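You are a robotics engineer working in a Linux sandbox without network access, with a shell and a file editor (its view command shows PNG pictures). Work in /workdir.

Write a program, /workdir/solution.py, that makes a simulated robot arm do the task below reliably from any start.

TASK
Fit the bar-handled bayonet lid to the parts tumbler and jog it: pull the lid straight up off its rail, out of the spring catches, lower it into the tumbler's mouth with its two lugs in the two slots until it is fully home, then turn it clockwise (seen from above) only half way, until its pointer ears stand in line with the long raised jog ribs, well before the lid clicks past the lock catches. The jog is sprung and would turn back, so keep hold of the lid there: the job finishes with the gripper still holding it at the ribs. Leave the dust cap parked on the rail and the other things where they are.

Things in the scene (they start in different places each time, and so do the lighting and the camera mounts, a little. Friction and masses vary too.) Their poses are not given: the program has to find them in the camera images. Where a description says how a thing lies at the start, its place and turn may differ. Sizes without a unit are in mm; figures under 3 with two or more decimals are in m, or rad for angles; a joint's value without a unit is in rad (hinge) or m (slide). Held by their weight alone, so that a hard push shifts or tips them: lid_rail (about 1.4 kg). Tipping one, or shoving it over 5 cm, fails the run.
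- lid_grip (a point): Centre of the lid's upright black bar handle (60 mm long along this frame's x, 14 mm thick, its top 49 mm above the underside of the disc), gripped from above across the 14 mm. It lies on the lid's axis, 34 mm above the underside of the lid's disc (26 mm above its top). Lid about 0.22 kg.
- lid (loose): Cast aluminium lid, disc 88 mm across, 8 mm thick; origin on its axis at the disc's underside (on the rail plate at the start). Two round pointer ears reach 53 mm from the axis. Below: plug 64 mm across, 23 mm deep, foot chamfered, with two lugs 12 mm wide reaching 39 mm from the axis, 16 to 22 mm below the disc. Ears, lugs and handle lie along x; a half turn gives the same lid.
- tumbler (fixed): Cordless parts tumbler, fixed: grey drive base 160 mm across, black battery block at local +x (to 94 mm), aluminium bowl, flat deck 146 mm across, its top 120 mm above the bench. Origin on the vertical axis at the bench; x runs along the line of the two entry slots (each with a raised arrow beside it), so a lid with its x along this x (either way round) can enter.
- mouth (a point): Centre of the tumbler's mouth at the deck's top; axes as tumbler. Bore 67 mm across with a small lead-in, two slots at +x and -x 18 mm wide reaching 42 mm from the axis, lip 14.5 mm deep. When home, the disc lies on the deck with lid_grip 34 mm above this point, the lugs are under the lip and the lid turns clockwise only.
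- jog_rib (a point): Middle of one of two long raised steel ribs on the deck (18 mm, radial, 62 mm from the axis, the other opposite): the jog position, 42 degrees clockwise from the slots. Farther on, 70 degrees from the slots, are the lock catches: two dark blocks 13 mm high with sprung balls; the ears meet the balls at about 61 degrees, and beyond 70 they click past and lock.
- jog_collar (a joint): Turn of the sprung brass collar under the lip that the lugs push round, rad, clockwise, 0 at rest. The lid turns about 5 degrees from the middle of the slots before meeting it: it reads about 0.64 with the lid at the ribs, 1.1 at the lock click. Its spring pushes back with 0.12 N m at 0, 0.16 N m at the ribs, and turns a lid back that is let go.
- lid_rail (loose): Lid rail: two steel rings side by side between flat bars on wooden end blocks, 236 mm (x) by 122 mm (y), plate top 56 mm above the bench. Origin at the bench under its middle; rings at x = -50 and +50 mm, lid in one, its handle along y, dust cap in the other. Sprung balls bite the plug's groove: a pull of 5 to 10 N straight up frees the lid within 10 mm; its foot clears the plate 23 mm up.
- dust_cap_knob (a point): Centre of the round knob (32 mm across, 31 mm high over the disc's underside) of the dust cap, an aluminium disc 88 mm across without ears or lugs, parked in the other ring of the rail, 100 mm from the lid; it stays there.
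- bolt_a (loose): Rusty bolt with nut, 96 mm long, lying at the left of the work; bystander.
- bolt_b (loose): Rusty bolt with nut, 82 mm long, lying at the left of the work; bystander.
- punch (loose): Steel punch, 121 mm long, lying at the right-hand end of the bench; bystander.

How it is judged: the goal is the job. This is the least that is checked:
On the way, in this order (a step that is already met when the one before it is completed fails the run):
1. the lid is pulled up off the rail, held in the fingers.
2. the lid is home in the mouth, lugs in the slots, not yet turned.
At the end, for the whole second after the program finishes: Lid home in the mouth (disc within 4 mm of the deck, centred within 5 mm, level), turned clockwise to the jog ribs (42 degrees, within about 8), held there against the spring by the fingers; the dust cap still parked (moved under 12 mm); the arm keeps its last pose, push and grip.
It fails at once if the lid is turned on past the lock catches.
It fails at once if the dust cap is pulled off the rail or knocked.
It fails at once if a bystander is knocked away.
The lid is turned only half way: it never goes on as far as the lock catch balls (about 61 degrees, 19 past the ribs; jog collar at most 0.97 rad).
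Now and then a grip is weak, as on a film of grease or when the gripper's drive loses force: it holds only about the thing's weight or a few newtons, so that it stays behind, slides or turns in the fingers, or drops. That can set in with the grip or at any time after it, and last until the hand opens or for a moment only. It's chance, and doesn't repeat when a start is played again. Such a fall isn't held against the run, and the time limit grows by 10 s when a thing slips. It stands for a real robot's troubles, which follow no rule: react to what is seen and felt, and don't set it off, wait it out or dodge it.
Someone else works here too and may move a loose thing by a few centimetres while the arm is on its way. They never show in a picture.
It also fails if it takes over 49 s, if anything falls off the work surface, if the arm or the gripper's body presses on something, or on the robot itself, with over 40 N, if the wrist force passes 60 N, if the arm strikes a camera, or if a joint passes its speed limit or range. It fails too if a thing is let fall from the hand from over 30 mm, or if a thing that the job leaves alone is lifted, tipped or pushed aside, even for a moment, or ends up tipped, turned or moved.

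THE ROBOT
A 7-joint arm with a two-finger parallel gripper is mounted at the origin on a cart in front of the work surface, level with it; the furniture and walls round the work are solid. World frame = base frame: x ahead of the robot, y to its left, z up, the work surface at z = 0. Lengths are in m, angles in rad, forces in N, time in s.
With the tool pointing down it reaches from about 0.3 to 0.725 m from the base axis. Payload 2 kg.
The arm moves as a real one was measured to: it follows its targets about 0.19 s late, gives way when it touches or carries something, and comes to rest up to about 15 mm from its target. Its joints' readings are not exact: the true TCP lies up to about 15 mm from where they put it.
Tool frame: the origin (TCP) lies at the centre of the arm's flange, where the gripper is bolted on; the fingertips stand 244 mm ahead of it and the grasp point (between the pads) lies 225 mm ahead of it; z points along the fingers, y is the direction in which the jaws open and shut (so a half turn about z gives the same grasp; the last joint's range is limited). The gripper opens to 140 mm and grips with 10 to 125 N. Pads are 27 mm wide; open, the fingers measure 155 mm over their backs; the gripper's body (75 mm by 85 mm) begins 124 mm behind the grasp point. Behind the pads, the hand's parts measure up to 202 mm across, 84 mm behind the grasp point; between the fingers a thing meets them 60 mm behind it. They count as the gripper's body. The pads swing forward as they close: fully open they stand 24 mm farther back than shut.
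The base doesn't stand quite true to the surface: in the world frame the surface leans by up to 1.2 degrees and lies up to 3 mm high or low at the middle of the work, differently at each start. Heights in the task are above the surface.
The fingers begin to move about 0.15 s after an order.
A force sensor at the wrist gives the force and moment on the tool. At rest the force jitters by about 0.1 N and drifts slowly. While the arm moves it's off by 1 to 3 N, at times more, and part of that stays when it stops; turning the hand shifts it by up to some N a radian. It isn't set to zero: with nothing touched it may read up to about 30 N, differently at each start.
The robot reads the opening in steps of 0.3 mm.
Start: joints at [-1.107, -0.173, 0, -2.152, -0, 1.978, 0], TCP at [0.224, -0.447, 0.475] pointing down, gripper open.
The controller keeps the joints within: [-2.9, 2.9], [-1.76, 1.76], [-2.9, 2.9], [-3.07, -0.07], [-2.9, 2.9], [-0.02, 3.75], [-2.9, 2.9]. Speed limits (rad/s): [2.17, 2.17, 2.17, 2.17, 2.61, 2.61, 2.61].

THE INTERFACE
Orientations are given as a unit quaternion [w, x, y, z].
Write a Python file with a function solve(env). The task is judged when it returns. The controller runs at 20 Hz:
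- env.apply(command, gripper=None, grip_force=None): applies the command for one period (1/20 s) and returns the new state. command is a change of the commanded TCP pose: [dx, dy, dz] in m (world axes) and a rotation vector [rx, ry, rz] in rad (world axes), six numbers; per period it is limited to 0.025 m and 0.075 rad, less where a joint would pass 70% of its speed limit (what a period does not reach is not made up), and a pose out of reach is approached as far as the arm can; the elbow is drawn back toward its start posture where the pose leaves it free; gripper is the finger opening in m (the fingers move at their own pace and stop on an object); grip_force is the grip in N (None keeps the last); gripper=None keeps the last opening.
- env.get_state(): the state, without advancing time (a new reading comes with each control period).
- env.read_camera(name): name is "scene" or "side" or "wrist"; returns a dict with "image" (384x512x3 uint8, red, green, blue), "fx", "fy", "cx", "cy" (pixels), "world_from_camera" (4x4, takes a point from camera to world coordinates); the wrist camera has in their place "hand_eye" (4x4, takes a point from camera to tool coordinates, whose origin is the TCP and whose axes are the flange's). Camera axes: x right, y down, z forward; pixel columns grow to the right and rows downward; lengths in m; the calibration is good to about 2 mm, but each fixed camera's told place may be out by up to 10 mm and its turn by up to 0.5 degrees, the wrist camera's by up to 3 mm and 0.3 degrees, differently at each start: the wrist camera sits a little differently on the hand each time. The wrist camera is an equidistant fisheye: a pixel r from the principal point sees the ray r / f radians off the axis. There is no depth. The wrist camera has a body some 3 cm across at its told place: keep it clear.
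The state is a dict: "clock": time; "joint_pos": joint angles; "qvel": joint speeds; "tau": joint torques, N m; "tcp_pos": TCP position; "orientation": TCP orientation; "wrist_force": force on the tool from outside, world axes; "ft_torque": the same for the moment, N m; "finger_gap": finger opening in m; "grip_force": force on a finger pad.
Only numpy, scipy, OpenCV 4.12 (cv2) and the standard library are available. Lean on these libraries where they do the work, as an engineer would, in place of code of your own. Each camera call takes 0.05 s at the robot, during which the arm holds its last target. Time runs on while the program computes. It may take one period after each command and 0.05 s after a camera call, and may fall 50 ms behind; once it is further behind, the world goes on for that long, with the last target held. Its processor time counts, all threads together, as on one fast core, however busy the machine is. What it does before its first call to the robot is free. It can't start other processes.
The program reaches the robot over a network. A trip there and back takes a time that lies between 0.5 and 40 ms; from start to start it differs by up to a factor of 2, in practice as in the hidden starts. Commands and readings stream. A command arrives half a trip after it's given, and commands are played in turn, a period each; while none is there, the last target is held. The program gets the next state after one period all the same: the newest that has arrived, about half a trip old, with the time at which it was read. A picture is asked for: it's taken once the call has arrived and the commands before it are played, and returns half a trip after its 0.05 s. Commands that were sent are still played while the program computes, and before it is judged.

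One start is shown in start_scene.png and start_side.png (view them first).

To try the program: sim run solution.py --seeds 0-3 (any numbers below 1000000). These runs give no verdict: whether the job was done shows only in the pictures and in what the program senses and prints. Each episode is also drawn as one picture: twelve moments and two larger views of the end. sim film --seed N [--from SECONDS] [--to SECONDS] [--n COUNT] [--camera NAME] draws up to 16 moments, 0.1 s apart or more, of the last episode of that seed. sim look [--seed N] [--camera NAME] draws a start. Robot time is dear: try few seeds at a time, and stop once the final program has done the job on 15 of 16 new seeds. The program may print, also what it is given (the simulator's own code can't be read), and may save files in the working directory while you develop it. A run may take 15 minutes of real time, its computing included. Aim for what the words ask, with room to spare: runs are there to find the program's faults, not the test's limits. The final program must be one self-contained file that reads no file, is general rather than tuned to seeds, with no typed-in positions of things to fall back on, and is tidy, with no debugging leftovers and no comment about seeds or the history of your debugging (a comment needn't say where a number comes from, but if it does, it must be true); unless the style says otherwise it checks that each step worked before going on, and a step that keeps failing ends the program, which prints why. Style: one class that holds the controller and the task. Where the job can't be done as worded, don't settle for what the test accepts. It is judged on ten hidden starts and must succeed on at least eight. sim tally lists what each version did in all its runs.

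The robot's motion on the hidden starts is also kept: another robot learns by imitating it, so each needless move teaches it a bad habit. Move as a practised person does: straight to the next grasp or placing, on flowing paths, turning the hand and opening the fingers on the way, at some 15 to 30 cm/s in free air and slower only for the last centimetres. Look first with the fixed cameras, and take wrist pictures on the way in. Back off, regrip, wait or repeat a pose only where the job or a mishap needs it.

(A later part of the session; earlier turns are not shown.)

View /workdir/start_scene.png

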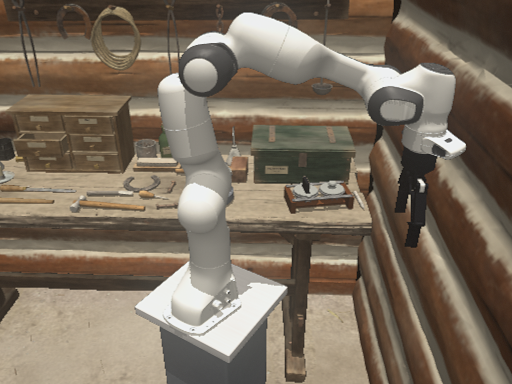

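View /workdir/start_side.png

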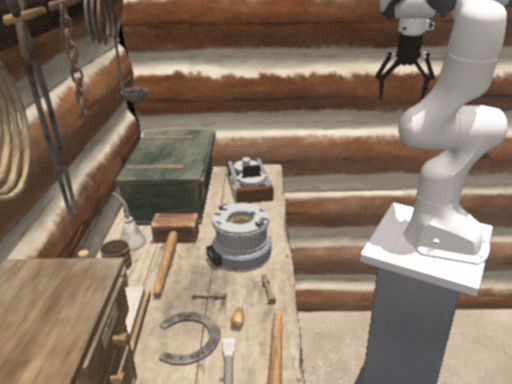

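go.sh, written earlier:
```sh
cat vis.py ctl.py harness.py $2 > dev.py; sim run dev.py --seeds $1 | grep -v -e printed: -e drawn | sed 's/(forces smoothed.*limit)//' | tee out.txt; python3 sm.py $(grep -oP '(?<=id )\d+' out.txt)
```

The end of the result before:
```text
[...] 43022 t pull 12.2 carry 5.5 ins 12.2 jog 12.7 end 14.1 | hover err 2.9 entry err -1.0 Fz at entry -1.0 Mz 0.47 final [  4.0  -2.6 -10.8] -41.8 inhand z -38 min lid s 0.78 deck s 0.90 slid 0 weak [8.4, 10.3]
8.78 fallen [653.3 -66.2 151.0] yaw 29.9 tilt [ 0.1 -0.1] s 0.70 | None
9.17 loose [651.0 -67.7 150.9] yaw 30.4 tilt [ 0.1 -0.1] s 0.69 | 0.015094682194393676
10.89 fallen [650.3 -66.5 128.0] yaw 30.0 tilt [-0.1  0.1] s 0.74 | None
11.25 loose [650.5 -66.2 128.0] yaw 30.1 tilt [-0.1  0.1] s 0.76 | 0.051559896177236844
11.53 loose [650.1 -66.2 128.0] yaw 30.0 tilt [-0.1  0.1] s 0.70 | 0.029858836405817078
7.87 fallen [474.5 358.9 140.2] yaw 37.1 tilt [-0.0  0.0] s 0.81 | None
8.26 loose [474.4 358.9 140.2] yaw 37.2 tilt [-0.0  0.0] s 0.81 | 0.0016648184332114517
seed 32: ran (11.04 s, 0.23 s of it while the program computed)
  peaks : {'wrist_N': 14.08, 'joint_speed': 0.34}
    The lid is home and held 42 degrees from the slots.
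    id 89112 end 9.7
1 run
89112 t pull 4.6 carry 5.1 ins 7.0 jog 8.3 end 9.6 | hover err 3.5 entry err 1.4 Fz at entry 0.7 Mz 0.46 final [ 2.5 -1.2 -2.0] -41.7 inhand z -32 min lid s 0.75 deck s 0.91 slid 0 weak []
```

```bash
cd /workdir && ls && cat vis.py
```

```bash
cd /workdir && cat ctl.py; cat go.sh harness.py fault3.py
```

```text
an.py
cal.py
cap.py
ctl.py
d
dev.py
fault.py
fault2.py
fault3.py
g.py
go.sh
harness.py
out.txt
pics
probe.py
sm.py
start_scene.png
start_side.png
survey.py
sysid.py
sysid2.py
sysid3.py
sysid4.py
t1.py
t2.py
t3.py
v.png
v.py
vis.py
w.png
from collections import deque, namedtuple

import cv2
import numpy as np
from scipy.interpolate import BSpline
from scipy.optimize import least_squares
from scipy.spatial.transform import Rotation

cv2.setNumThreads(1)

MM = 1e-3
DEG = np.pi / 180
UP = np.array([0.0, 0.0, 1.0])

DECK_Z = 120 * MM        # the deck above the bench
RAIL_Z = 56 * MM         # the parked lid's underside above the bench
GRIP_Z = 36 * MM         # the grip above the lid's underside, fingertips clear of the disc
PLUG = 23 * MM           # the plug's depth below it
JOG = 42 * DEG           # from the slots to the ribs
REACH = (0.28, 0.76)

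PERIOD = 0.05
ARM_LAG = 0.185
OPEN_GAP = 60 * MM
NARROW_GAP = 38 * MM
HOVER = PLUG + 14 * MM   # where the carry ends and the force-controlled descent begins
PULL_SPEED = 0.07
GRIP_FORCE = 60.0
TOUCH = 4.0              # push while feeling for the slots
PRESS = 12.0             # push that keeps the lid flat on the deck, its lugs under the lip
BUMP_FORCE = 25.0
JAM_TORQUE = 1.2

HAND = np.array([[1, 0, 0, 0], [0, -1, 0, 0], [0, 0, -1, 225 * MM], [0, 0, 0, 1]])  # hand frame in the tool's
DECK_BIAS = np.array([1.7, 0.7, -2.3]) * MM  # the mouth from where the fit puts it, in the hand's axes
LINKS = [(0, 0.333, 0), (0, 0, -90), (0, 0.316, 90), (0.0825, 0, 90), (-0.0825, 0.384, -90), (0, 0, 90), (0.088, 0, 90)]
JOINT_STIFFNESS = np.diag([40.0, 30, 50, 25, 35, 25, 10])
TOOL_STIFFNESS = np.diag([400.0] * 3 + [15.0] * 3)
JOINT_FRICTION = np.array([0, 0.7, 0, 0.8, 0.8, 0.65, 0.28])  # N m; a little less than the arm shows
MAX_TRIM = np.array([25 * MM] * 3 + [5 * DEG] * 3)
GAIN_I, GAIN_P, GAIN_D = np.array([[3, 3, 3, 1.5, 1.5, 3], [0.2, 0.2, 0.2, 0, 0, 0.3], [0.04, 0.04, 0.04, 0, 0, 0]])
DEAD_BAND = np.array([0.7 * MM] * 3 + [0.1 * DEG] * 3)
FORGET = 2.0
ALL_AXES, NO_AXES = np.ones(6), np.zeros(6)
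ALL_BUT_HEIGHT, TURNING, YAW_ONLY = np.array([[1, 1, 0, 1, 1, 1], [0, 0, 0, 1, 1, 1], [0, 0, 0, 0, 0, 1]])


# ---------------------------------------------------------------- poses

def pose(position, rotation=Rotation.identity()):
    matrix = np.eye(4)
    matrix[:3, :3], matrix[:3, 3] = rotation.as_matrix(), position
    return matrix


def level_pose(position, yaw):
    return pose(position, Rotation.from_rotvec(yaw * UP))


def rotation_of(matrix):
    return Rotation.from_matrix(matrix[:3, :3])


def yaw_of(matrix):
    return np.arctan2(matrix[1, 0], matrix[0, 0])


def tilt_of(matrix):
    return np.arccos(np.clip(matrix[2, 2], -1, 1))


def bearing_of(matrix):
    return np.arctan2(matrix[1, 3], matrix[0, 3])


def transform(matrix, points):
    return points @ matrix[:3, :3].T + matrix[:3, 3]


def difference(a, b):
    """Shift and rotation vector (world axes) that take pose b to pose a."""
    return np.r_[a[:3, 3] - b[:3, 3], (rotation_of(a) * rotation_of(b).inv()).as_rotvec()]


def shifted(matrix, d):
    return pose(matrix[:3, 3] + d[:3], Rotation.from_rotvec(d[3:]) * rotation_of(matrix))


def raised(matrix, height):
    """The pose moved along its own z axis."""
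    return matrix @ pose(height * UP)


def lifted(matrix, height):
    """The pose moved straight up."""
    return pose(height * UP) @ matrix


def levelled(matrix):
    return level_pose(matrix[:3, 3], yaw_of(matrix))


def settled(matrix):
    """A lid that seems to lean only a little is in fact lying flat."""
    return levelled(matrix) if tilt_of(matrix) < 7 * DEG else matrix


def facing(matrix, yaw):
    """The pose or its half turn, whichever heads nearer to yaw."""
    return matrix if np.cos(yaw_of(matrix) - yaw) >= 0 else matrix @ level_pose(np.zeros(3), np.pi)


def jacobian(joints, tool):
    """Motion of the tool (shift and rotation, world axes) for each joint's turn."""
    frame, columns = np.eye(4), []
    for (a, d, twist), angle in zip(LINKS, joints):
        frame = frame @ pose([a, 0, 0], Rotation.from_rotvec([twist * DEG, 0, 0])) @ level_pose(d * UP, angle)
        columns.append(np.r_[np.cross(frame[:3, 2], tool[:3, 3] - frame[:3, 3]), frame[:3, 2]])
    return np.array(columns).T


def spread(xy, z, roll, pitch, yaw):
    """How far a guessed pose may be out along and about its own axes, from mm and degrees."""
    return np.array([xy * MM, xy * MM, z * MM, roll * DEG, pitch * DEG, yaw * DEG])


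# ---------------------------------------------------------------- edge models
# An edge model has a row per point: position, direction of the edge, polarity. Polarity is +1
# where the picture is brighter to the right of that direction (seen from above), -1 where darker.

def arc(radius, z, count, polarity, centre=(0, 0), start=0, stop=360):
    a = (start + (np.arange(count) + 0.5) / count * (stop - start)) * DEG
    c, s, one = np.cos(a), np.sin(a), np.ones(count)
    return np.c_[np.c_[centre[0] + radius * c, centre[1] + radius * s, z * one] * MM,
                 -s, c, 0 * one, polarity * one]


def line(a, b, count, polarity):
    a, b = np.array(a) * MM, np.array(b) * MM
    points = a + (np.arange(count)[:, None] + 0.5) / count * (b - a)
    return np.c_[points, np.tile([*(b - a) / np.linalg.norm(b - a), polarity], (count, 1))]


def dark_bar(a, b, width, z, count):
    a, b = np.array(a, float), np.array(b, float)
    side = np.array([(b - a)[1], (a - b)[0]]) / np.linalg.norm(b - a) * width / 2
    return np.vstack([line([*a + side, z], [*b + side, z], count, 1),
                      line([*b - side, z], [*a - side, z], count, 1),
                      line([*a - side / 2, z], [*a + side / 2, z], 2, 1)])


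def turned(edges, degrees):
    r = Rotation.from_rotvec(degrees * DEG * UP)
    return np.c_[r.apply(edges[:, :3]), r.apply(edges[:, 3:6]), edges[:, 6]]


def both_ways(*parts):
    edges = np.vstack(parts)
    return np.vstack([edges, turned(edges, 180)])


DECK_RIMS = np.vstack([arc(73, 0, 60, -1), both_ways(arc(34.5, -1, 14, 1, start=20, stop=160))])
DECK_MARKS = both_ways(
    dark_bar((66, 8.5), (58.5, 1.8), 4.2, 1.5, 5), dark_bar((66, -8.5), (58.5, -1.8), 4.2, 1.5, 5),
    turned(dark_bar((53, 0), (71, 0), 7, 2, 8), -42),
    line((41.5, -7, 0), (41.5, 7, 0), 5, 1), line((36, -9, 0), (41, -9, 0), 2, 1),
    line((41, 9, 0), (36, 9, 0), 2, 1))
DECK = np.vstack([DECK_RIMS, DECK_MARKS])
DISC = both_ways(arc(44, 8, 22, -1, start=14, stop=166), arc(9, 8, 7, -1, (44, 0), -80, 80))
RING = both_ways(arc(49, 0, 16, -1, start=35, stop=145))
HANDLE = np.array([(s * x, y, z) for s in (-1, 1) for x, y, z in
                   [(30, -8.3, 8), (30, 8.3, 8), (30, -7, 42), (30, 7, 42), (29, -5, 47), (29, 5, 47), (29, 0, 49)]], float)
HANDLE_FOOT = both_ways(line((33, -6, 9), (33, 6, 9), 4, 1))


def handle_outline(view, lid):
    """Edge model of the black handle's silhouette in this view."""
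    pixels = view.project(transform(lid, HANDLE * MM)).astype(np.float32)
    hull = HANDLE[cv2.convexHull(pixels, clockwise=True, returnPoints=False).ravel()]
    return np.vstack([line(a, b, max(1, int(np.linalg.norm(b - a) / 4)), 1)
                      for a, b in zip(hull, np.roll(hull, -1, 0)) if a[0] != b[0] or max(a[2], b[2]) > 8])


def deck_edges(view, deck):
    return DECK


def lid_edges(view, lid, flat=np.vstack([DISC, HANDLE_FOOT])):
    """The handle's silhouette and those of the flat edges that the handle does not cover."""
    hull = cv2.convexHull(view.project(transform(lid, HANDLE * MM)).astype(np.float32))
    clear = [cv2.pointPolygonTest(hull, p, True) < -1.2 for p in view.project(transform(lid, flat[:, :3])).tolist()]
    return np.vstack([handle_outline(view, lid), flat[clear]])


def handle_edges(view, lid):
    return lid_edges(view, lid, HANDLE_FOOT)


def parked_lid_edges(view, lid):
    return np.vstack([lid_edges(view, lid), RING])


# ---------------------------------------------------------------- pictures

Match = namedtuple("Match", "pose score")
NO_MATCH = Match(None, 0.0)


def score_of(match):
    return match.score


class View:
    """One picture, with the pose of its camera and a mask of what the hand hides."""

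    def __init__(self, shot, tool=None, gap=0.0):
        self.tool, self.fisheye = tool, tool is not None
        self.camera = tool @ shot["hand_eye"] if self.fisheye else shot["world_from_camera"]
        self.from_world = np.linalg.inv(self.camera)
        self.focal = np.array([shot["fx"], shot["fy"]])
        self.centre = np.array([shot["cx"], shot["cy"]])
        self.grey = cv2.GaussianBlur(shot["image"].astype(np.float32) @ np.float32([0.1, 0.3, 0.6]), (0, 0), 0.6)
        self.free = np.zeros(self.grey.shape, np.uint8)
        self.free[4:-4, 4:-4] = 1
        if self.fisheye:
            self.hide_hand(tool, gap)

    def project(self, points):
        q = transform(self.from_world.astype(points.dtype), points)
        x, y, z = q[..., 0], q[..., 1], q[..., 2]
        if self.fisheye:
            r = np.sqrt(x * x + y * y) + 1e-9
            k = np.arctan2(r, z) / r
        else:
            k = 1 / z
        (fx, fy), (cx, cy) = self.focal.tolist(), self.centre.tolist()
        return np.stack([x * k * fx + cx, y * k * fy + cy], -1)

    def on_plane(self, pixels, z):
        """Where the rays of these pixels meet the level plane at height z."""
        a = (pixels - self.centre) / self.focal
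        r = np.linalg.norm(a, axis=1) + 1e-9
        rays = np.c_[a * (np.sin(r) / r)[:, None], np.cos(r)] if self.fisheye else np.c_[a, np.ones(len(a))]
        rays = rays @ self.camera[:3, :3].T
        return self.camera[:3, 3] + rays * (z - self.camera[2, 3]) / np.minimum(rays[:, 2:], -1e-3)

    def hide(self, points):
        cv2.fillConvexPoly(self.free, cv2.convexHull(self.project(points).round().astype(np.int32)), 0)

    def hide_hand(self, tool, gap):
        h, tip = gap / 2 / MM, 245 - 24 * (gap / 0.14) ** 2.5
        pad = [(x, y, z) for x in (-14, 14) for y, z in [(h - 1, tip), (h + 9, tip), (h - 1, 175), (h + 12, 175)]]
        links = [[(h + 5, 236), (h + 28, 236), (h + 28, 150), (h, 150)],
                 [(h + 20, 202), (h + 48, 202), (h / 2 + 72, 80), (20, 80)],
                 [(h - 8, 150), (h + 25, 150), (50, 75), (0, 75), (0, 114)]]
        for part in [pad] + [[(0, y, z) for y, z in link] for link in links]:
            for side in (-1, 1):
                self.hide(transform(tool, np.array(part) * [MM, side * MM, MM]))

    def hide_lid(self, lid):
        self.hide(transform(lid, np.vstack([arc(45, 8, 24, 0), arc(45, 0, 24, 0), arc(33, -23, 24, 0)])[:, :3]))
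        self.hide(transform(lid, np.array([(x, y, z) for x in (-54, 54) for y in (-9, 9) for z in (0, 8)]) * MM))

    def sample(self, image, pixels, mode=cv2.INTER_LINEAR):
        return cv2.remap(image, pixels.astype(np.float32), None, mode)

    def place(self, edges, where):
        """Pixels of an edge model at a pose, and the normals that point to the brighter side."""
        pixels = self.project(transform(where, edges[:, :3]))
        along = self.project(transform(where, edges[:, :3] + MM * edges[:, 3:6])) - pixels
        along /= np.linalg.norm(along, axis=1, keepdims=True) + 1e-9
        return pixels, np.c_[-along[:, 1], along[:, 0]] * edges[:, 6:]

    def slopes(self, blur):
        """Brightness gradient, relative and saturating, so that edges count alike in light and shadow."""
        grey = cv2.GaussianBlur(np.log(self.grey + 10), (0, 0), blur)
        gx, gy = (cv2.Sobel(grey, cv2.CV_32F, *d, scale=1 / 8) for d in ((1, 0), (0, 1)))
        gain = self.free / (cv2.magnitude(gx, gy) + np.float32(0.05))
        return cv2.merge([gx * gain, gy * gain])

    def spots(self, z, step, near=None, radius=0.0):
        """Places at height z within the arm's reach (and near a guess), a few pixels apart."""
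        low, high = np.zeros(2), np.array(self.grey.shape[::-1], float)
        if near is not None:
            box = self.project(np.array([*near[:2], z]) + arc(radius / MM, 0, 12, 0)[:, :3])
            low, high = np.maximum(low, box.min(0)), np.minimum(high, box.max(0))
        pixels = np.mgrid[low[0]:max(low[0], high[0]):step, low[1]:max(low[1], high[1]):step].reshape(2, -1).T
        points = self.on_plane(pixels, z)
        distance = np.hypot(points[:, 0], points[:, 1])
        keep = (distance > REACH[0]) & (distance < REACH[1]) & (points[:, 0] > 0)
        if near is not None:
            keep &= np.linalg.norm(points[:, :2] - near[:2], axis=1) < radius
        return points[keep]

    def scores(self, slopes, edges, where, spots):
        """How well an edge model, turned as at the pose where, matches at each spot."""
        normals = self.place(edges, where)[1].astype(np.float32)
        offsets = (edges[:, :3] @ where[:3, :3].T).astype(np.float32)
        found = self.sample(slopes, self.project(spots.astype(np.float32)[:, None] + offsets), cv2.INTER_NEAREST)
        return found.reshape(len(spots), -1) @ normals.ravel() / len(edges)

    def best(self, slopes, model, spots, yaws):
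        middle = np.median(spots, axis=0)
        table = []
        for yaw in yaws:
            where = level_pose(middle, yaw)
            table.append(self.scores(slopes, model(self, where), where, spots))
        i, j = np.unravel_index(np.argmax(table), (len(yaws), len(spots)))
        return Match(level_pose(spots[j], yaws[i]), table[i][j])

    def search_deck(self, near=None, radius=0.0):
        slopes = self.slopes(1.5 if self.fisheye else 0.8)
        spots = self.spots(DECK_Z if near is None else near[2], 3 if self.fisheye else 1.5, near, radius)
        if not len(spots):
            return NO_MATCH
        rims = self.scores(slopes, DECK_RIMS[::2], pose(np.median(spots, axis=0)), spots)
        finalists = []
        for _ in range(1 if self.fisheye else 6):
            centre = spots[np.argmax(rims)]
            rims[np.linalg.norm(spots - centre, axis=1) < 25 * MM] = -1
            around = np.vstack([centre, self.spots(centre[2], 2 if self.fisheye else 1, centre, 7 * MM)])
            finalists.append(self.best(slopes, deck_edges, around, np.arange(0, 180, 5) * DEG))
        return max(finalists, key=score_of)

    def search_lid(self, z, near=None, radius=0.0):
        spots = self.spots(z, 3 if self.fisheye else 1.5, near, radius)
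        if not len(spots):
            return NO_MATCH
        core = self.project(spots[:, None] + np.outer([16, 28, 40], UP) * MM)
        disc = self.project(spots[:, None] + arc(37, 8, 8, 0)[:, :3])
        core_grey = self.sample(self.grey, core).max(1)
        disc_grey = np.median(self.sample(self.grey, disc), axis=1)
        contrast = (disc_grey + 10) / (core_grey + 10) * self.sample(self.free, core, cv2.INTER_NEAREST).max(1)
        darkest = np.argsort(-contrast)[:200]
        spots = spots[darkest[contrast[darkest] > 1.3]]  # the dust cap's knob is as bright as its disc
        if not len(spots):
            return NO_MATCH
        return self.best(self.slopes(1.5 if self.fisheye else 0.8), lid_edges, spots, np.arange(0, 180, 10) * DEG)

    def search_fallen_lid(self, near):
        """A lid at any height from the bench to the top of the deck, upright or leaning."""
        found = NO_MATCH
        for z in (PLUG, RAIL_Z, RAIL_Z + PLUG + 8 * MM, DECK_Z, DECK_Z + PLUG):
            rough = self.search_lid(z, near, 0.2)
            if rough.score > 0.2:
                found = max(found, self.fit(lid_edges, rough.pose, spread(15, 15, 15, 15, 10), (8, 6, 4, 3, 2)), key=score_of)
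        return found

    def search_lid_on_deck(self, deck):
        """A lid that is home in the mouth or stands on the deck. Its disc hardly shows against
        the deck, so the handle has to do, at one of these two heights."""
        found = NO_MATCH
        for z in (0, PLUG):
            rough = self.search_lid(deck[2, 3] + z, deck[:3, 3], 45 * MM)
            if rough.score > 0.2:
                found = max(found, self.fit(handle_edges, rough.pose, spread(8, 0.3, 0.3, 0.3, 8)), key=score_of)
        return found

    def fit(self, model, guess, leeway, ranges=(6, 3, 2)):
        """Fit a model's pose to the nearest edges. leeway: how far (m, rad) the guess may be out.
        The score is the share of the model's visible points that end up on an edge."""
        def moved(x):
            return guess @ shifted(np.eye(4), x * leeway)

        x = np.zeros(6)
        for reach in ranges:
            edges = model(self, moved(x))
            pixels, normals = self.place(edges, moved(x))
            steps = np.arange(-reach - 1, reach + 1.1, 0.5)
            probes = pixels[:, None] + steps[:, None] * normals[:, None]
            visible = self.sample(self.free, probes[:, abs(steps) <= 2], cv2.INTER_NEAREST).all(1)
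            profile = self.sample(self.grey, probes)
            rise = (profile[:, 2:] - profile[:, :-2]) / (profile.mean(1, keepdims=True) + 10)
            rise = np.where(edges[:, 6:] < 0, np.maximum(rise, -0.5 * rise), rise)
            inner, steps = rise[:, 1:-1], steps[2:-2]
            peaks = (inner >= rise[:, :-2]) & (inner > rise[:, 2:]) & (inner > 0.02)
            k = np.argmax(peaks * np.sqrt(np.clip(inner, 0, 0.3)) * np.exp(-0.5 * (steps / reach) ** 2), axis=1)
            rows = np.flatnonzero(visible & peaks.any(1))
            if len(rows) < 20:
                return Match(guess, 0.0)
            a, b, c = (rise[rows, k[rows] + i] for i in range(3))
            offset = steps[k[rows]] + 0.25 * (a - c) / (a - 2 * b + c)
            weight = np.minimum(1, np.sqrt(b / 0.1))
            points, normals, pixels = edges[rows, :3], normals[rows], pixels[rows]
            slope = np.array([((self.project(transform(moved(x + 0.01 * e), points)) - pixels) * normals).sum(1)
                                 for e in np.eye(6)]).T / 0.01
            system = np.vstack([slope * weight[:, None], np.eye(6)])
            wanted = np.r_[(offset + slope @ x) * weight, np.zeros(6)]

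            def loss(z):
                scale = np.r_[np.full(len(rows), (reach / 4) ** 2), np.full(6, 1e6)]
                t = 1 + z / scale
                return np.array([scale * np.log(t), 1 / t, 0 * t])

            solved = least_squares(lambda v: system @ v - wanted, x, lambda v: system.copy(), loss=loss, max_nfev=8).x
            miss, x = offset - slope @ (solved - x), solved
        return Match(moved(x), np.sum(abs(miss) < 1) / max(visible.sum(), 0.4 * len(edges)))
```

```text


# ---------------------------------------------------------------- controller and task

class Failure(Exception):
    """A step keeps failing: the program ends."""


class Mishap(Exception):
    """The lid has to be found and gripped again."""


class LidJogger:
    """Poses are 4x4 matrices in the frame that the arm's own readings span. The hand frame lies
    between the pads, z up and x along them, so that it is parallel to a lid that it holds."""

    def __init__(self, env):
        self.env = env
        self.state = env.get_state()
        self.command = self.last_aim = self.tool()
        self.headings = np.zeros(7)
        self.target = self.hand()
        self.sent = deque([(self.state["clock"], self.target)], maxlen=10)
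        self.trim, self.push, self.error = np.zeros((3, 6))
        self.trip = 0.0
        self.opening = OPEN_GAP
        self.weak_periods = 0
        self.lid = self.deck = self.in_hand = None
        self.lid_seen = self.deck_seen = self.may_have_slid = False
        self.parked = True
        self.unloaded = self.force()

    # ------------------------------------------------------------ arm

    def tool(self):
        return pose(self.state["tcp_pos"], Rotation.from_quat(self.state["orientation"], scalar_first=True))

    def hand(self):
        return self.tool() @ HAND

    def held_lid(self):
        return self.hand() @ self.in_hand

    def force(self):
        return np.array(self.state["wrist_force"])

    def expected(self):
        """Where the hand should be by now, given how late the arm follows."""
        when = self.state["clock"] - ARM_LAG - self.trip
        for (t0, a), (t1, b) in zip(self.sent, list(self.sent)[1:]):
            if when < t1:
                return shifted(a, difference(b, a) * np.clip((when - t0) / max(t1 - t0, 1e-3), 0, 1))
        return self.target

    def friction_lead(self, aim):
        """How far the command must lead the tool for the joints to overcome their dry friction,
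        each in the direction in which it was last asked to turn."""
        j = jacobian(self.state["joint_pos"], self.tool())
        aim = aim @ np.linalg.inv(HAND)
        self.headings = np.clip(self.headings + np.linalg.pinv(j) @ difference(aim, self.last_aim) / 0.002, -1, 1)
        self.last_aim = aim
        return j @ np.linalg.solve(JOINT_STIFFNESS + j.T @ TOOL_STIFFNESS @ j, JOINT_FRICTION * self.headings)

    def step(self, target, servo=ALL_AXES):
        """One period toward a hand pose. On the servo axes a PID loop takes out the arm's sag and
        stiction; on the others the correction is frozen, and the arm gives way to what it touches."""
        error = difference(self.expected(), self.hand())
        velocity = difference(target, self.expected())[:3] / (ARM_LAG + PERIOD)
        calm = 1 / (1 + np.linalg.norm(velocity / [0.07, 0.07, 0.15]) ** 4)
        rate, self.error = (error - self.error) / PERIOD, error
        excess = error - np.clip(error, -DEAD_BAND, DEAD_BAND)
        growth = calm * GAIN_I * excess - (1 - calm) * FORGET * self.trim  # a trim holds only near where it was learnt
        self.trim = np.clip(self.trim + servo * growth * PERIOD, -MAX_TRIM, MAX_TRIM)
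        self.push = np.where(servo, calm * (GAIN_P * error + GAIN_D * rate), self.push)
        wanted = shifted(target, self.trim + self.push) @ np.linalg.inv(HAND)
        change = difference(shifted(wanted, self.friction_lead(shifted(target, self.trim))), self.command)
        change /= max(1, np.linalg.norm(change[:3]) / 0.025, np.linalg.norm(change[3:]) / 0.075)
        self.state = self.env.apply(change, gripper=self.opening, grip_force=GRIP_FORCE)
        self.command, self.target = shifted(self.command, change), target
        self.sent.append((self.state["clock"], target))
        self.weak_periods = 0 if self.grip_is_firm() else self.weak_periods + 1
        self.may_have_slid |= self.weak_periods > 0
        if self.in_hand is not None and self.state["finger_gap"] < 7 * MM:
            raise Mishap("the lid slid out of the fingers")

    def grip_is_firm(self):
        return self.state["grip_force"] > 0.75 * GRIP_FORCE and self.state["finger_gap"] < 15.5 * MM

    def rebase(self):
        """Make the present pose the target without changing the command, so that the servo fights no contact."""
        self.target = self.hand()
        self.trim = difference(self.last_aim @ HAND, self.target)
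        self.push, self.error = np.zeros((2, 6))
        self.sent = deque([(self.state["clock"], self.target)], maxlen=10)

    def travel(self, goal, corners, speed, watch=None, stations=(), start_speed=0.02, end_speed=0.0):
        """Follow a spline to goal(), turning on the way. corners(start, end) gives the control points
        in between. watch(left) may revise the goal; it is called as each station's distance is left."""
        start, aim, zero = self.target, goal(), self.force()
        count = len(corners(start[:3, 3], aim[:3, 3])) + 2
        grid = np.linspace(0, 1, 120)
        basis = BSpline.design_matrix(grid, np.r_[0, 0, np.linspace(0, 1, count - 1), 1, 1], 2).toarray()
        u, v, looked = 0.0, start_speed, False
        while u < 1:
            behind = difference(goal(), aim)
            aim = shifted(aim, 0.25 * behind)
            path = basis @ np.array([start[:3, 3], *corners(start[:3, 3], aim[:3, 3]), aim[:3, 3]])
            moves = np.diff(path, axis=0)
            length = np.r_[0, np.cumsum(np.linalg.norm(moves, axis=1) + 1e-7)]
            across = np.r_[0, np.cumsum(np.linalg.norm(moves[:, :2], axis=1) + 1e-5)]
            turn = difference(aim, start)[3:]
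            done = np.interp(u, grid, length)
            left = length[-1] - done
            twist = np.linalg.norm(turn) / across[-1] * np.interp(u, grid[1:], np.diff(across) / np.diff(length))
            limit = min(speed, np.sqrt(end_speed ** 2 + 0.6 * left), 0.045 + 2 * left, 1.0 / (twist + 1e-6))
            limit /= 1 + (np.linalg.norm(behind[:2]) / (0.3 * max(0, left - 35 * MM) + 4 * MM)) ** 2
            v = max(0.005, np.clip(limit, v - 0.05, v + 0.03))
            due = any(left < s for s in stations)
            # A picture holds the arm's target for a period: the steps on either side make that up.
            u = np.interp(done + v * (PERIOD + 0.03 * (due or looked)), length, grid)
            turned_so_far = Rotation.from_rotvec(turn * np.interp(u, grid, across) / across[-1])
            self.step(pose([np.interp(u, grid, axis) for axis in path.T], turned_so_far * rotation_of(start)))
            if np.linalg.norm(self.force() - zero) > BUMP_FORCE:
                self.back_off()
                raise Mishap("the hand met something on its way")
            looked = due
            if due:
                stations = [s for s in stations if s <= left]
                watch(left)

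    def move(self, goal, speed=0.2):
        self.travel(lambda: goal, lambda start, end: [[*start[:2], max(start[2], end[2])]], speed)

    def ease(self):
        """Stop pushing down or pulling up."""
        self.rebase()
        self.trim[2] = 0

    def back_off(self):
        self.ease()
        self.trim[:] = 0
        for _ in range(10):
            self.step(lifted(self.target, 3 * MM))

    def close_fingers(self):
        """Grip the handle, and say whether the grip is firm."""
        self.opening = 0.0
        for _ in range(14):
            self.step(self.target, ALL_AXES * (self.state["finger_gap"] > 25 * MM))
            if self.grip_is_firm():
                return self.state["finger_gap"] > 8 * MM
        return False

    def open_fingers(self, gap):
        self.in_hand, self.opening = None, gap
        for _ in range(16):
            self.step(self.target, NO_AXES)
            if self.state["finger_gap"] > gap - 2 * MM:
                break

    # ------------------------------------------------------------ seeing

    def survey(self):
        """Rough places of the lid and the tumbler, from the fixed cameras."""
        views = [View(self.env.read_camera(name)) for name in ("side", "scene")]
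        lid = max((view.search_lid(RAIL_Z) for view in views), key=score_of)
        deck = max((view.search_deck() for view in views), key=score_of)
        if lid.score < 0.4 or deck.score < 0.25:
            raise Failure("the fixed cameras do not show both the lid and the tumbler")
        self.lid, self.deck = facing(lid.pose, bearing_of(lid.pose)), deck.pose
        self.state = self.env.get_state()
        LOG('survey', extra=(self.lid[:3,3]*1e3, lid.score, self.deck[:3,3]*1e3, deck.score))

    def look(self):
        """A wrist picture, placed by the tool's pose when it was taken: one period before the next state."""
        before, tool = self.state["clock"], self.tool()
        shot = self.env.read_camera("wrist")
        self.state = self.env.get_state()
        self.trip = np.clip(self.state["clock"] - before - PERIOD, 0, 0.04)
        share = np.clip(1 - PERIOD / max(self.state["clock"] - before, PERIOD), 0, 1)
        return View(shot, shifted(tool, share * difference(self.tool(), tool)), self.state["finger_gap"])

    def see_parked_lid(self, view, near):
        rough = view.search_lid(near[2, 3], near[:3, 3], 90 * MM)
        if rough.score < 0.33:
            return NO_MATCH
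        found = view.fit(parked_lid_edges, facing(rough.pose, yaw_of(near)), spread(10, 6, 0.5, 0.5, 6))
        LOG('lid', view, parked_lid_edges, found, rough.score)
        return Match(levelled(found.pose), found.score)

    def over_mouth(self, lid):
        return np.linalg.norm((lid - self.deck)[:2, 3]) < 45 * MM

    def watch_lid(self, left):
        """Track the lid on the way in; it may have been moved."""
        view = self.look()
        if self.parked:
            found = self.see_parked_lid(view, self.lid)
        elif self.over_mouth(self.lid):
            found = view.fit(handle_edges, self.lid, spread(5, 0.3, 0.3, 0.3, 4))
            LOG('loose', view, handle_edges, found, left)
        else:
            found = max((view.fit(lid_edges, raised(self.lid, dz * MM), spread(8, 8, 4, 4, 5)) for dz in (0, -12, 12)),
                        key=score_of)
            LOG('loose', view, lid_edges, found, left)
        seen = found.score > 0.5
        if seen:
            self.lid = settled(found.pose)
        elif left < 0.08 and not self.lid_seen:
            raise Mishap("the lid is not where it was seen")
        self.lid_seen = seen

    def see_held_lid(self, view):
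        """Where the lid sits in the fingers: as before, unless it shows clearly better where it may have slid to."""
        hand = view.tool @ HAND
        found = view.fit(lid_edges, hand @ self.in_hand, spread(2, 3, 0.2, 0.4, 0.3), (4, 2))
        slid = max((view.fit(lid_edges, hand @ pose([*self.in_hand[:2, 3], -GRIP_Z - slide * MM]),
                             spread(3, 4, 0.2, 3, 0.3), (4, 2)) for slide in (-4, 4, 12, 20)), key=score_of)
        LOG('held', view, lid_edges, found, np.linalg.inv(hand) @ found.pose)
        if slid.score > max(0.45, found.score + (0.05 if self.may_have_slid else 0.15)):
            LOG('SLID', view, lid_edges, slid, np.linalg.inv(hand) @ slid.pose)
            self.in_hand = np.linalg.inv(hand) @ slid.pose
        elif found.score > 0.62:
            self.in_hand = np.linalg.inv(hand) @ found.pose

    def see_deck(self, view):
        found = view.fit(deck_edges, self.deck, spread(6, 4, 0.5, 0.5, 3)) if self.deck_seen else NO_MATCH
        if found.score < 0.65:
            rough = view.search_deck(self.deck[:3, 3], 60 * MM)
            if rough.score > 0.1:
                found = max(found, view.fit(deck_edges, rough.pose, spread(8, 8, 0.5, 0.5, 4)), key=score_of)
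        if found.pose is not None: LOG('deck', view, deck_edges, found, self.deck_seen)
        if found.score > (0.55 if self.deck_seen else 0.65):
            self.deck, self.deck_seen = levelled(found.pose), True
            self.deck[:3, 3] += (view.tool @ HAND)[:3, :3] @ DECK_BIAS

    def watch_lid_and_deck(self, left=0.0):
        view = self.look()
        self.see_held_lid(view)
        view.hide_lid(view.tool @ HAND @ self.in_hand)
        self.see_deck(view)

    def see_lost_lid(self, last):
        """Look for the lid back on the rail, or else wherever it has come to rest."""
        view = self.look()
        fallen = view.search_fallen_lid(last[:3, 3])
        if fallen.score < 0.7 or (self.over_mouth(fallen.pose) and fallen.pose[2, 3] < self.deck[2, 3] + 5 * MM):
            on_deck = view.search_lid_on_deck(self.deck)
            fallen = on_deck if on_deck.score > 0.6 else fallen
        if fallen.pose is not None: LOG('fallen', view, lid_edges, fallen)
        on_rail = self.see_parked_lid(view, self.lid) if self.parked else NO_MATCH
        self.state = self.env.get_state()
        if on_rail.score > max(0.6, fallen.score - 0.1) and abs(on_rail.pose[2, 3] - self.lid[2, 3]) < 12 * MM:
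            self.lid = on_rail.pose
        elif fallen.score > 0.6:
            self.lid, self.parked = facing(settled(fallen.pose), bearing_of(fallen.pose)), False
            self.opening = NARROW_GAP
        else:
            return False
        return True

    def find_again(self):
        """Open the empty hand and look for the lid: from here, then from a few places above."""
        last = self.lid if self.in_hand is None else self.held_lid()
        self.open_fingers(OPEN_GAP)
        above = level_pose([*last[:2, 3], DECK_Z + 0.13], yaw_of(self.hand()))
        places = [above @ pose([x * MM, y * MM, 0]) for x, y in ((40, 0), (50, -80), (50, 80))]
        while not self.see_lost_lid(last):
            if not places:
                raise Failure("the lid is not to be seen upright anywhere near where it was lost")
            self.move(places.pop(0))
        if tilt_of(self.lid) > 40 * DEG:
            raise Failure("the lid lies too far over to be gripped from above")

    # ------------------------------------------------------------ task

    def seat(self, height=0.0, turn=0.0):
        """The hand's pose with the lid's disc this far above the deck, turned clockwise from the slots."""
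        slots = facing(self.deck, bearing_of(self.deck) + JOG / 2)
        return slots @ level_pose(height * UP, -turn) @ np.linalg.inv(self.in_hand)

    def lid_on_deck(self):
        """The held lid's offset from the mouth, its height above the deck and its clockwise turn."""
        lid = facing(np.linalg.inv(self.deck) @ self.held_lid(), -JOG / 2)
        return np.linalg.norm(lid[:2, 3]), lid[2, 3], -yaw_of(lid)

    def lid_is_home(self):
        offset, height, _ = self.lid_on_deck()
        return offset < 8 * MM and height < 8 * MM

    def grip(self):
        """Close on the handle of the lid at self.lid; open and close again if the grip is weak."""
        self.unloaded = self.force()
        for _ in range(3):
            if self.close_fingers():
                self.in_hand = pose((np.linalg.inv(self.hand()) @ self.lid)[:3, 3])
                self.may_have_slid = False
                self.rebase()
                return
            if self.state["finger_gap"] < 7 * MM:
                break
            self.open_fingers(NARROW_GAP)
        raise Mishap("the fingers get no firm hold of the handle")

    def grasp(self):
        def corners(start, end):
            axis, distance = self.lid[:3, 2], np.linalg.norm((end - start)[:2])
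            over = end + axis * max(start[2] - end[2], min(3 * distance, 0.06)) / axis[2]
            middle = (start + over)[:2] / 2
            if far:
                middle *= max(1, 0.45 / np.linalg.norm(middle))  # keeps clear of the arm's own base
            return [[*middle, over[2]], over, end + 0.3 * (over - end)]

        far = np.linalg.norm((self.target - self.lid)[:2, 3]) > 0.3
        self.lid_seen, zero = False, self.force()
        self.travel(lambda: raised(self.lid, GRIP_Z), corners, 0.28, self.watch_lid, (0.3, 0.2, 0.12, 0.07, 0.03))
        goal = raised(self.lid, GRIP_Z)
        for _ in range(20):
            self.step(goal)
            if np.linalg.norm(difference(self.hand(), goal)[:2]) < 3 * MM:
                break
            if self.force()[2] - zero[2] > 2 * TOUCH:
                self.ease()
                break
        self.grip()

    def pull(self):
        """Pull the lid straight up out of the catches, and say whether it came along."""
        start, zero = self.hand()[2, 3], self.force()
        while self.hand()[2, 3] < start + 8 * MM:
            if self.weak_periods > 2:
                return False
            if np.linalg.norm(self.force() - zero) > BUMP_FORCE or self.target[2, 3] > start + 0.09:
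                self.back_off()
                raise Failure("the lid does not come free")
            self.step(lifted(self.target, PULL_SPEED * PERIOD), ALL_BUT_HEIGHT)
        self.see_held_lid(self.look())
        return self.in_hand[2, 3] > -GRIP_Z - 15 * MM and self.weak_periods <= 2

    def put_back(self):
        """Set a lid that slips during the pull down again, and let go of it."""
        lift = max(0.0, self.held_lid()[2, 3] - self.lid[2, 3])
        self.in_hand = None
        self.ease()
        if lift > 5 * MM:
            self.move(lifted(self.target, -lift), 0.06)
        self.open_fingers(OPEN_GAP)

    def carry(self):
        def corners(start, end):
            high = max(start[2], end[2] + 25 * MM)
            return [[*start[:2], start[2] + 0.2 * (high - start[2])], [*start[:2], high],
                    [*(start + end)[:2] / 2, high], [*end[:2], high]]

        self.travel(lambda: self.seat(HOVER), corners, 0.25, self.watch_lid_and_deck,
                    (0.24, 0.15, 0.08, 0.025), start_speed=PULL_SPEED, end_speed=0.035)
        if not self.deck_seen:
            raise Failure("the wrist camera does not find the tumbler's mouth")

    def pressing(self):
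        return (self.force() - self.unloaded)[2]

    def insert(self):
        """Lower the lid under force control until it is home. If it lands on the deck, feel round for the slots."""
        z, looked, blocked = self.target[2, 3], False, 0
        if not self.lid_is_home():
            self.unloaded = self.force()
        while blocked < 120:
            offset, height, _ = self.lid_on_deck()
            if height > PLUG + 6 * MM and abs(self.pressing()) < TOUCH / 2:
                self.unloaded += 0.3 * (self.force() - self.unloaded)
            if self.lid_is_home() and self.pressing() > PRESS / 2:
                return True
            if height < -15 * MM or z < self.hand()[2, 3] - 60 * MM:
                break
            entered = height < PLUG - 7 * MM
            touching = self.pressing() > 0.7 * TOUCH
            blocked += touching
            self.may_have_slid |= blocked > 30
            speed = 0.04 * np.clip(((PRESS if entered else TOUCH) - self.pressing()) / 2.5, -1, 1)
            if height > PLUG + 2 * MM:
                speed = min(speed, np.interp(offset, [3 * MM, 6 * MM], [0.04, 0.012]))
            z -= speed * PERIOD
            size, angle = np.clip((blocked - 15) / 60, 0, 1), 0.15 * blocked
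            target = self.seat(turn=3 * DEG * size * np.sin(1.6 * angle))
            target[:2, 3] += 4 * MM * size * np.array([np.cos(angle), np.sin(angle)])
            target[2, 3] = z
            self.step(target, TURNING if entered and blocked < 20 else ALL_BUT_HEIGHT)
            if (not looked and height < PLUG + 12 * MM) or (touching and blocked % 30 == 10):
                looked = True
                self.watch_lid_and_deck()
        return False

    def turn_to(self, angle, press):
        """Turn the seated lid, keeping it pressed down. Stops early if the lid jams or the grip fails."""
        start, first = self.target, self.lid_on_deck()[2]
        zero, count = self.state["ft_torque"][2], int(8 + abs(angle - first) / (2.5 * DEG))
        sweep, sink = difference(self.seat(turn=angle), start)[5], 0.0
        for i in range(1, count + 20):
            t = min(1, i / count)
            sink = min(sink + 0.04 * PERIOD * np.clip((press - self.pressing()) / 5, -1, 1), 25 * MM)
            self.step(shifted(start, np.r_[-sink * UP, sweep * t * t * (3 - 2 * t) * UP]), YAW_ONLY)
            if angle > first and (self.state["ft_torque"][2] - zero > JAM_TORQUE or self.weak_periods > 5):
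                self.target = shifted(self.target, np.r_[0, 0, 0, difference(self.hand(), self.target)[5] * UP])
                return False
            if t == 1 and abs(self.lid_on_deck()[2] - angle) < 0.7 * DEG:
                break
        return True

    def at_ribs(self, press):
        """Check, in a picture and in the grip, that the lid is held at the ribs."""
        self.watch_lid_and_deck()
        if abs(self.lid_on_deck()[2] - JOG) > 2 * DEG:
            self.turn_to(JOG, press)
        while 0 < self.weak_periods <= 5:
            self.step(self.target, NO_AXES)
        return self.grip_is_firm() and self.lid_is_home() and abs(self.lid_on_deck()[2] - JOG) < 3 * DEG

    def regrip_in_mouth(self):
        print("The grip is weak: taking a fresh one.")
        self.lid = self.seat() @ self.in_hand
        self.parked = False
        self.ease()
        self.open_fingers(NARROW_GAP)
        self.grip()
        self.fit_lid()

    def take_lid(self):
        for _ in range(4):
            LOG('grasp')
            self.grasp()
            LOG('pull')
            if (self.deck_seen and self.lid_is_home()) or self.pull():
                return
            print("The lid slips during the pull: gripping it again.")
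            self.put_back()
        raise Failure("the lid keeps slipping during the pull")

    def fit_lid(self):
        for _ in range(3):
            if not self.lid_is_home():
                LOG('carry')
                self.carry()
            LOG('insert')
            if self.insert():
                return
            print("The lid has not gone in: lifting it to try again.")
            self.back_off()
        raise Failure("the lid does not go into the mouth")

    def jog(self):
        press = PRESS
        for _ in range(4):
            if self.weak_periods > 2:
                self.regrip_in_mouth()
            LOG('jog')
            if self.turn_to(JOG, press) and self.at_ribs(press):
                return
            if self.grip_is_firm():
                print("The lid does not turn freely: pressing it further home.")
                press = 2 * PRESS
            self.turn_to(0.0, press)
        raise Failure("the lid cannot be turned to the ribs and held there")

    def run(self):
        self.survey()
        for _ in range(4):
            try:
                if self.in_hand is None:
                    self.take_lid()
                self.fit_lid()
                self.jog()
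                print("The lid is home and held %.0f degrees from the slots." % (self.lid_on_deck()[2] / DEG))
                return
            except Mishap as mishap:
                print("Trying again:", mishap)
                if self.in_hand is None or self.state["finger_gap"] < 7 * MM:
                    self.find_again()
        raise Failure("too many mishaps")


def solve(env):
    try:
        LidJogger(env).run()
    except (Failure, Mishap) as reason:
        print("Stopped:", reason)
cat vis.py ctl.py harness.py $2 > dev.py; sim run dev.py --seeds $1 | grep -v -e printed: -e drawn | sed 's/(forces smoothed.*limit)//' | tee out.txt; python3 sm.py $(grep -oP '(?<=id )\d+' out.txt)

import pickle as _pk, traceback as _tb
_solve=solve; _ev=[]; _cmd=[]; _steps=[]; _me=[None]
_vi=View.__init__
def _vinit(self,shot,tool=None,gap=0.0):
    _vi(self,shot,tool,gap); self.args=(shot,tool,gap)
View.__init__=_vinit
def LOG(tag,view=None,model=None,fit=None,extra=None):
    _ev.append((tag,_me[0].state['clock'],view and view.args,view and view.free.copy(),model and model.__name__,fit and tuple(fit),extra))
_st=LidJogger.step
def _step(self,*a,**k):
    _st(self,*a,**k); _steps.append((self.state,self.target,self.trim.copy(),self.opening)); _cmd.append(self.command)
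LidJogger.step=_step
_in=LidJogger.__init__
def _init(self,env):
    _me[0]=self; _in(self,env)
LidJogger.__init__=_init
class _Env:
    def __init__(s,e): s.e=e; s.id=None; s.fixed={}
    def get_state(s): return s.e.get_state()
    def apply(s,c,gripper=None,grip_force=None):
        gripper,grip_force=FAULT(_me[0],gripper,grip_force)
        return s.e.apply(c,gripper=gripper,grip_force=grip_force)
    def read_camera(s,n):
        c=s.e.read_camera(n)
        if n!='wrist': s.fixed.setdefault(n,c)
        if s.id is None: s.id='%05d'%(abs(c['world_from_camera'][:3,3].sum())*1e7%1e5)
        return c
def FAULT(me,g,f): return g,f
def solve(env):
    e=_Env(env)
    try: _solve(e)
    except Exception: print(_tb.format_exc())
    print('id',e.id,'end %.1f'%_me[0].state['clock'])
    e.fixed['cmd']=_cmd; _pk.dump((_ev,_steps,e.fixed),open(f'd/run{e.id}.pkl','wb'))
_F={'n':0,'on':False}
_wl=LidJogger.watch_lid
def _w(self,left):
    if _F['on'] and left>.075:
        _wl(self,left); 
        if self.lid_seen: self.lid=shifted(self.lid,np.array([.02,-.029,0,0,0,0]))
    else: _F['on']=False; _wl(self,left)
LidJogger.watch_lid=_w
def FAULT(me,g,f):
    if _F['n']==0 and me.in_hand is not None and me.deck_seen and me.lid_on_deck()[0]<.004 and me.lid_on_deck()[1]<.045: _F['n']=1
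    if 0<_F['n']<5: _F['n']+=1; return .04,f
    if _F['n']==5: _F['n']=6; me.in_hand=None; me.lid=me.hand()@pose([0,0,-.036]); raise Mishap('injected')
    return g,f
```

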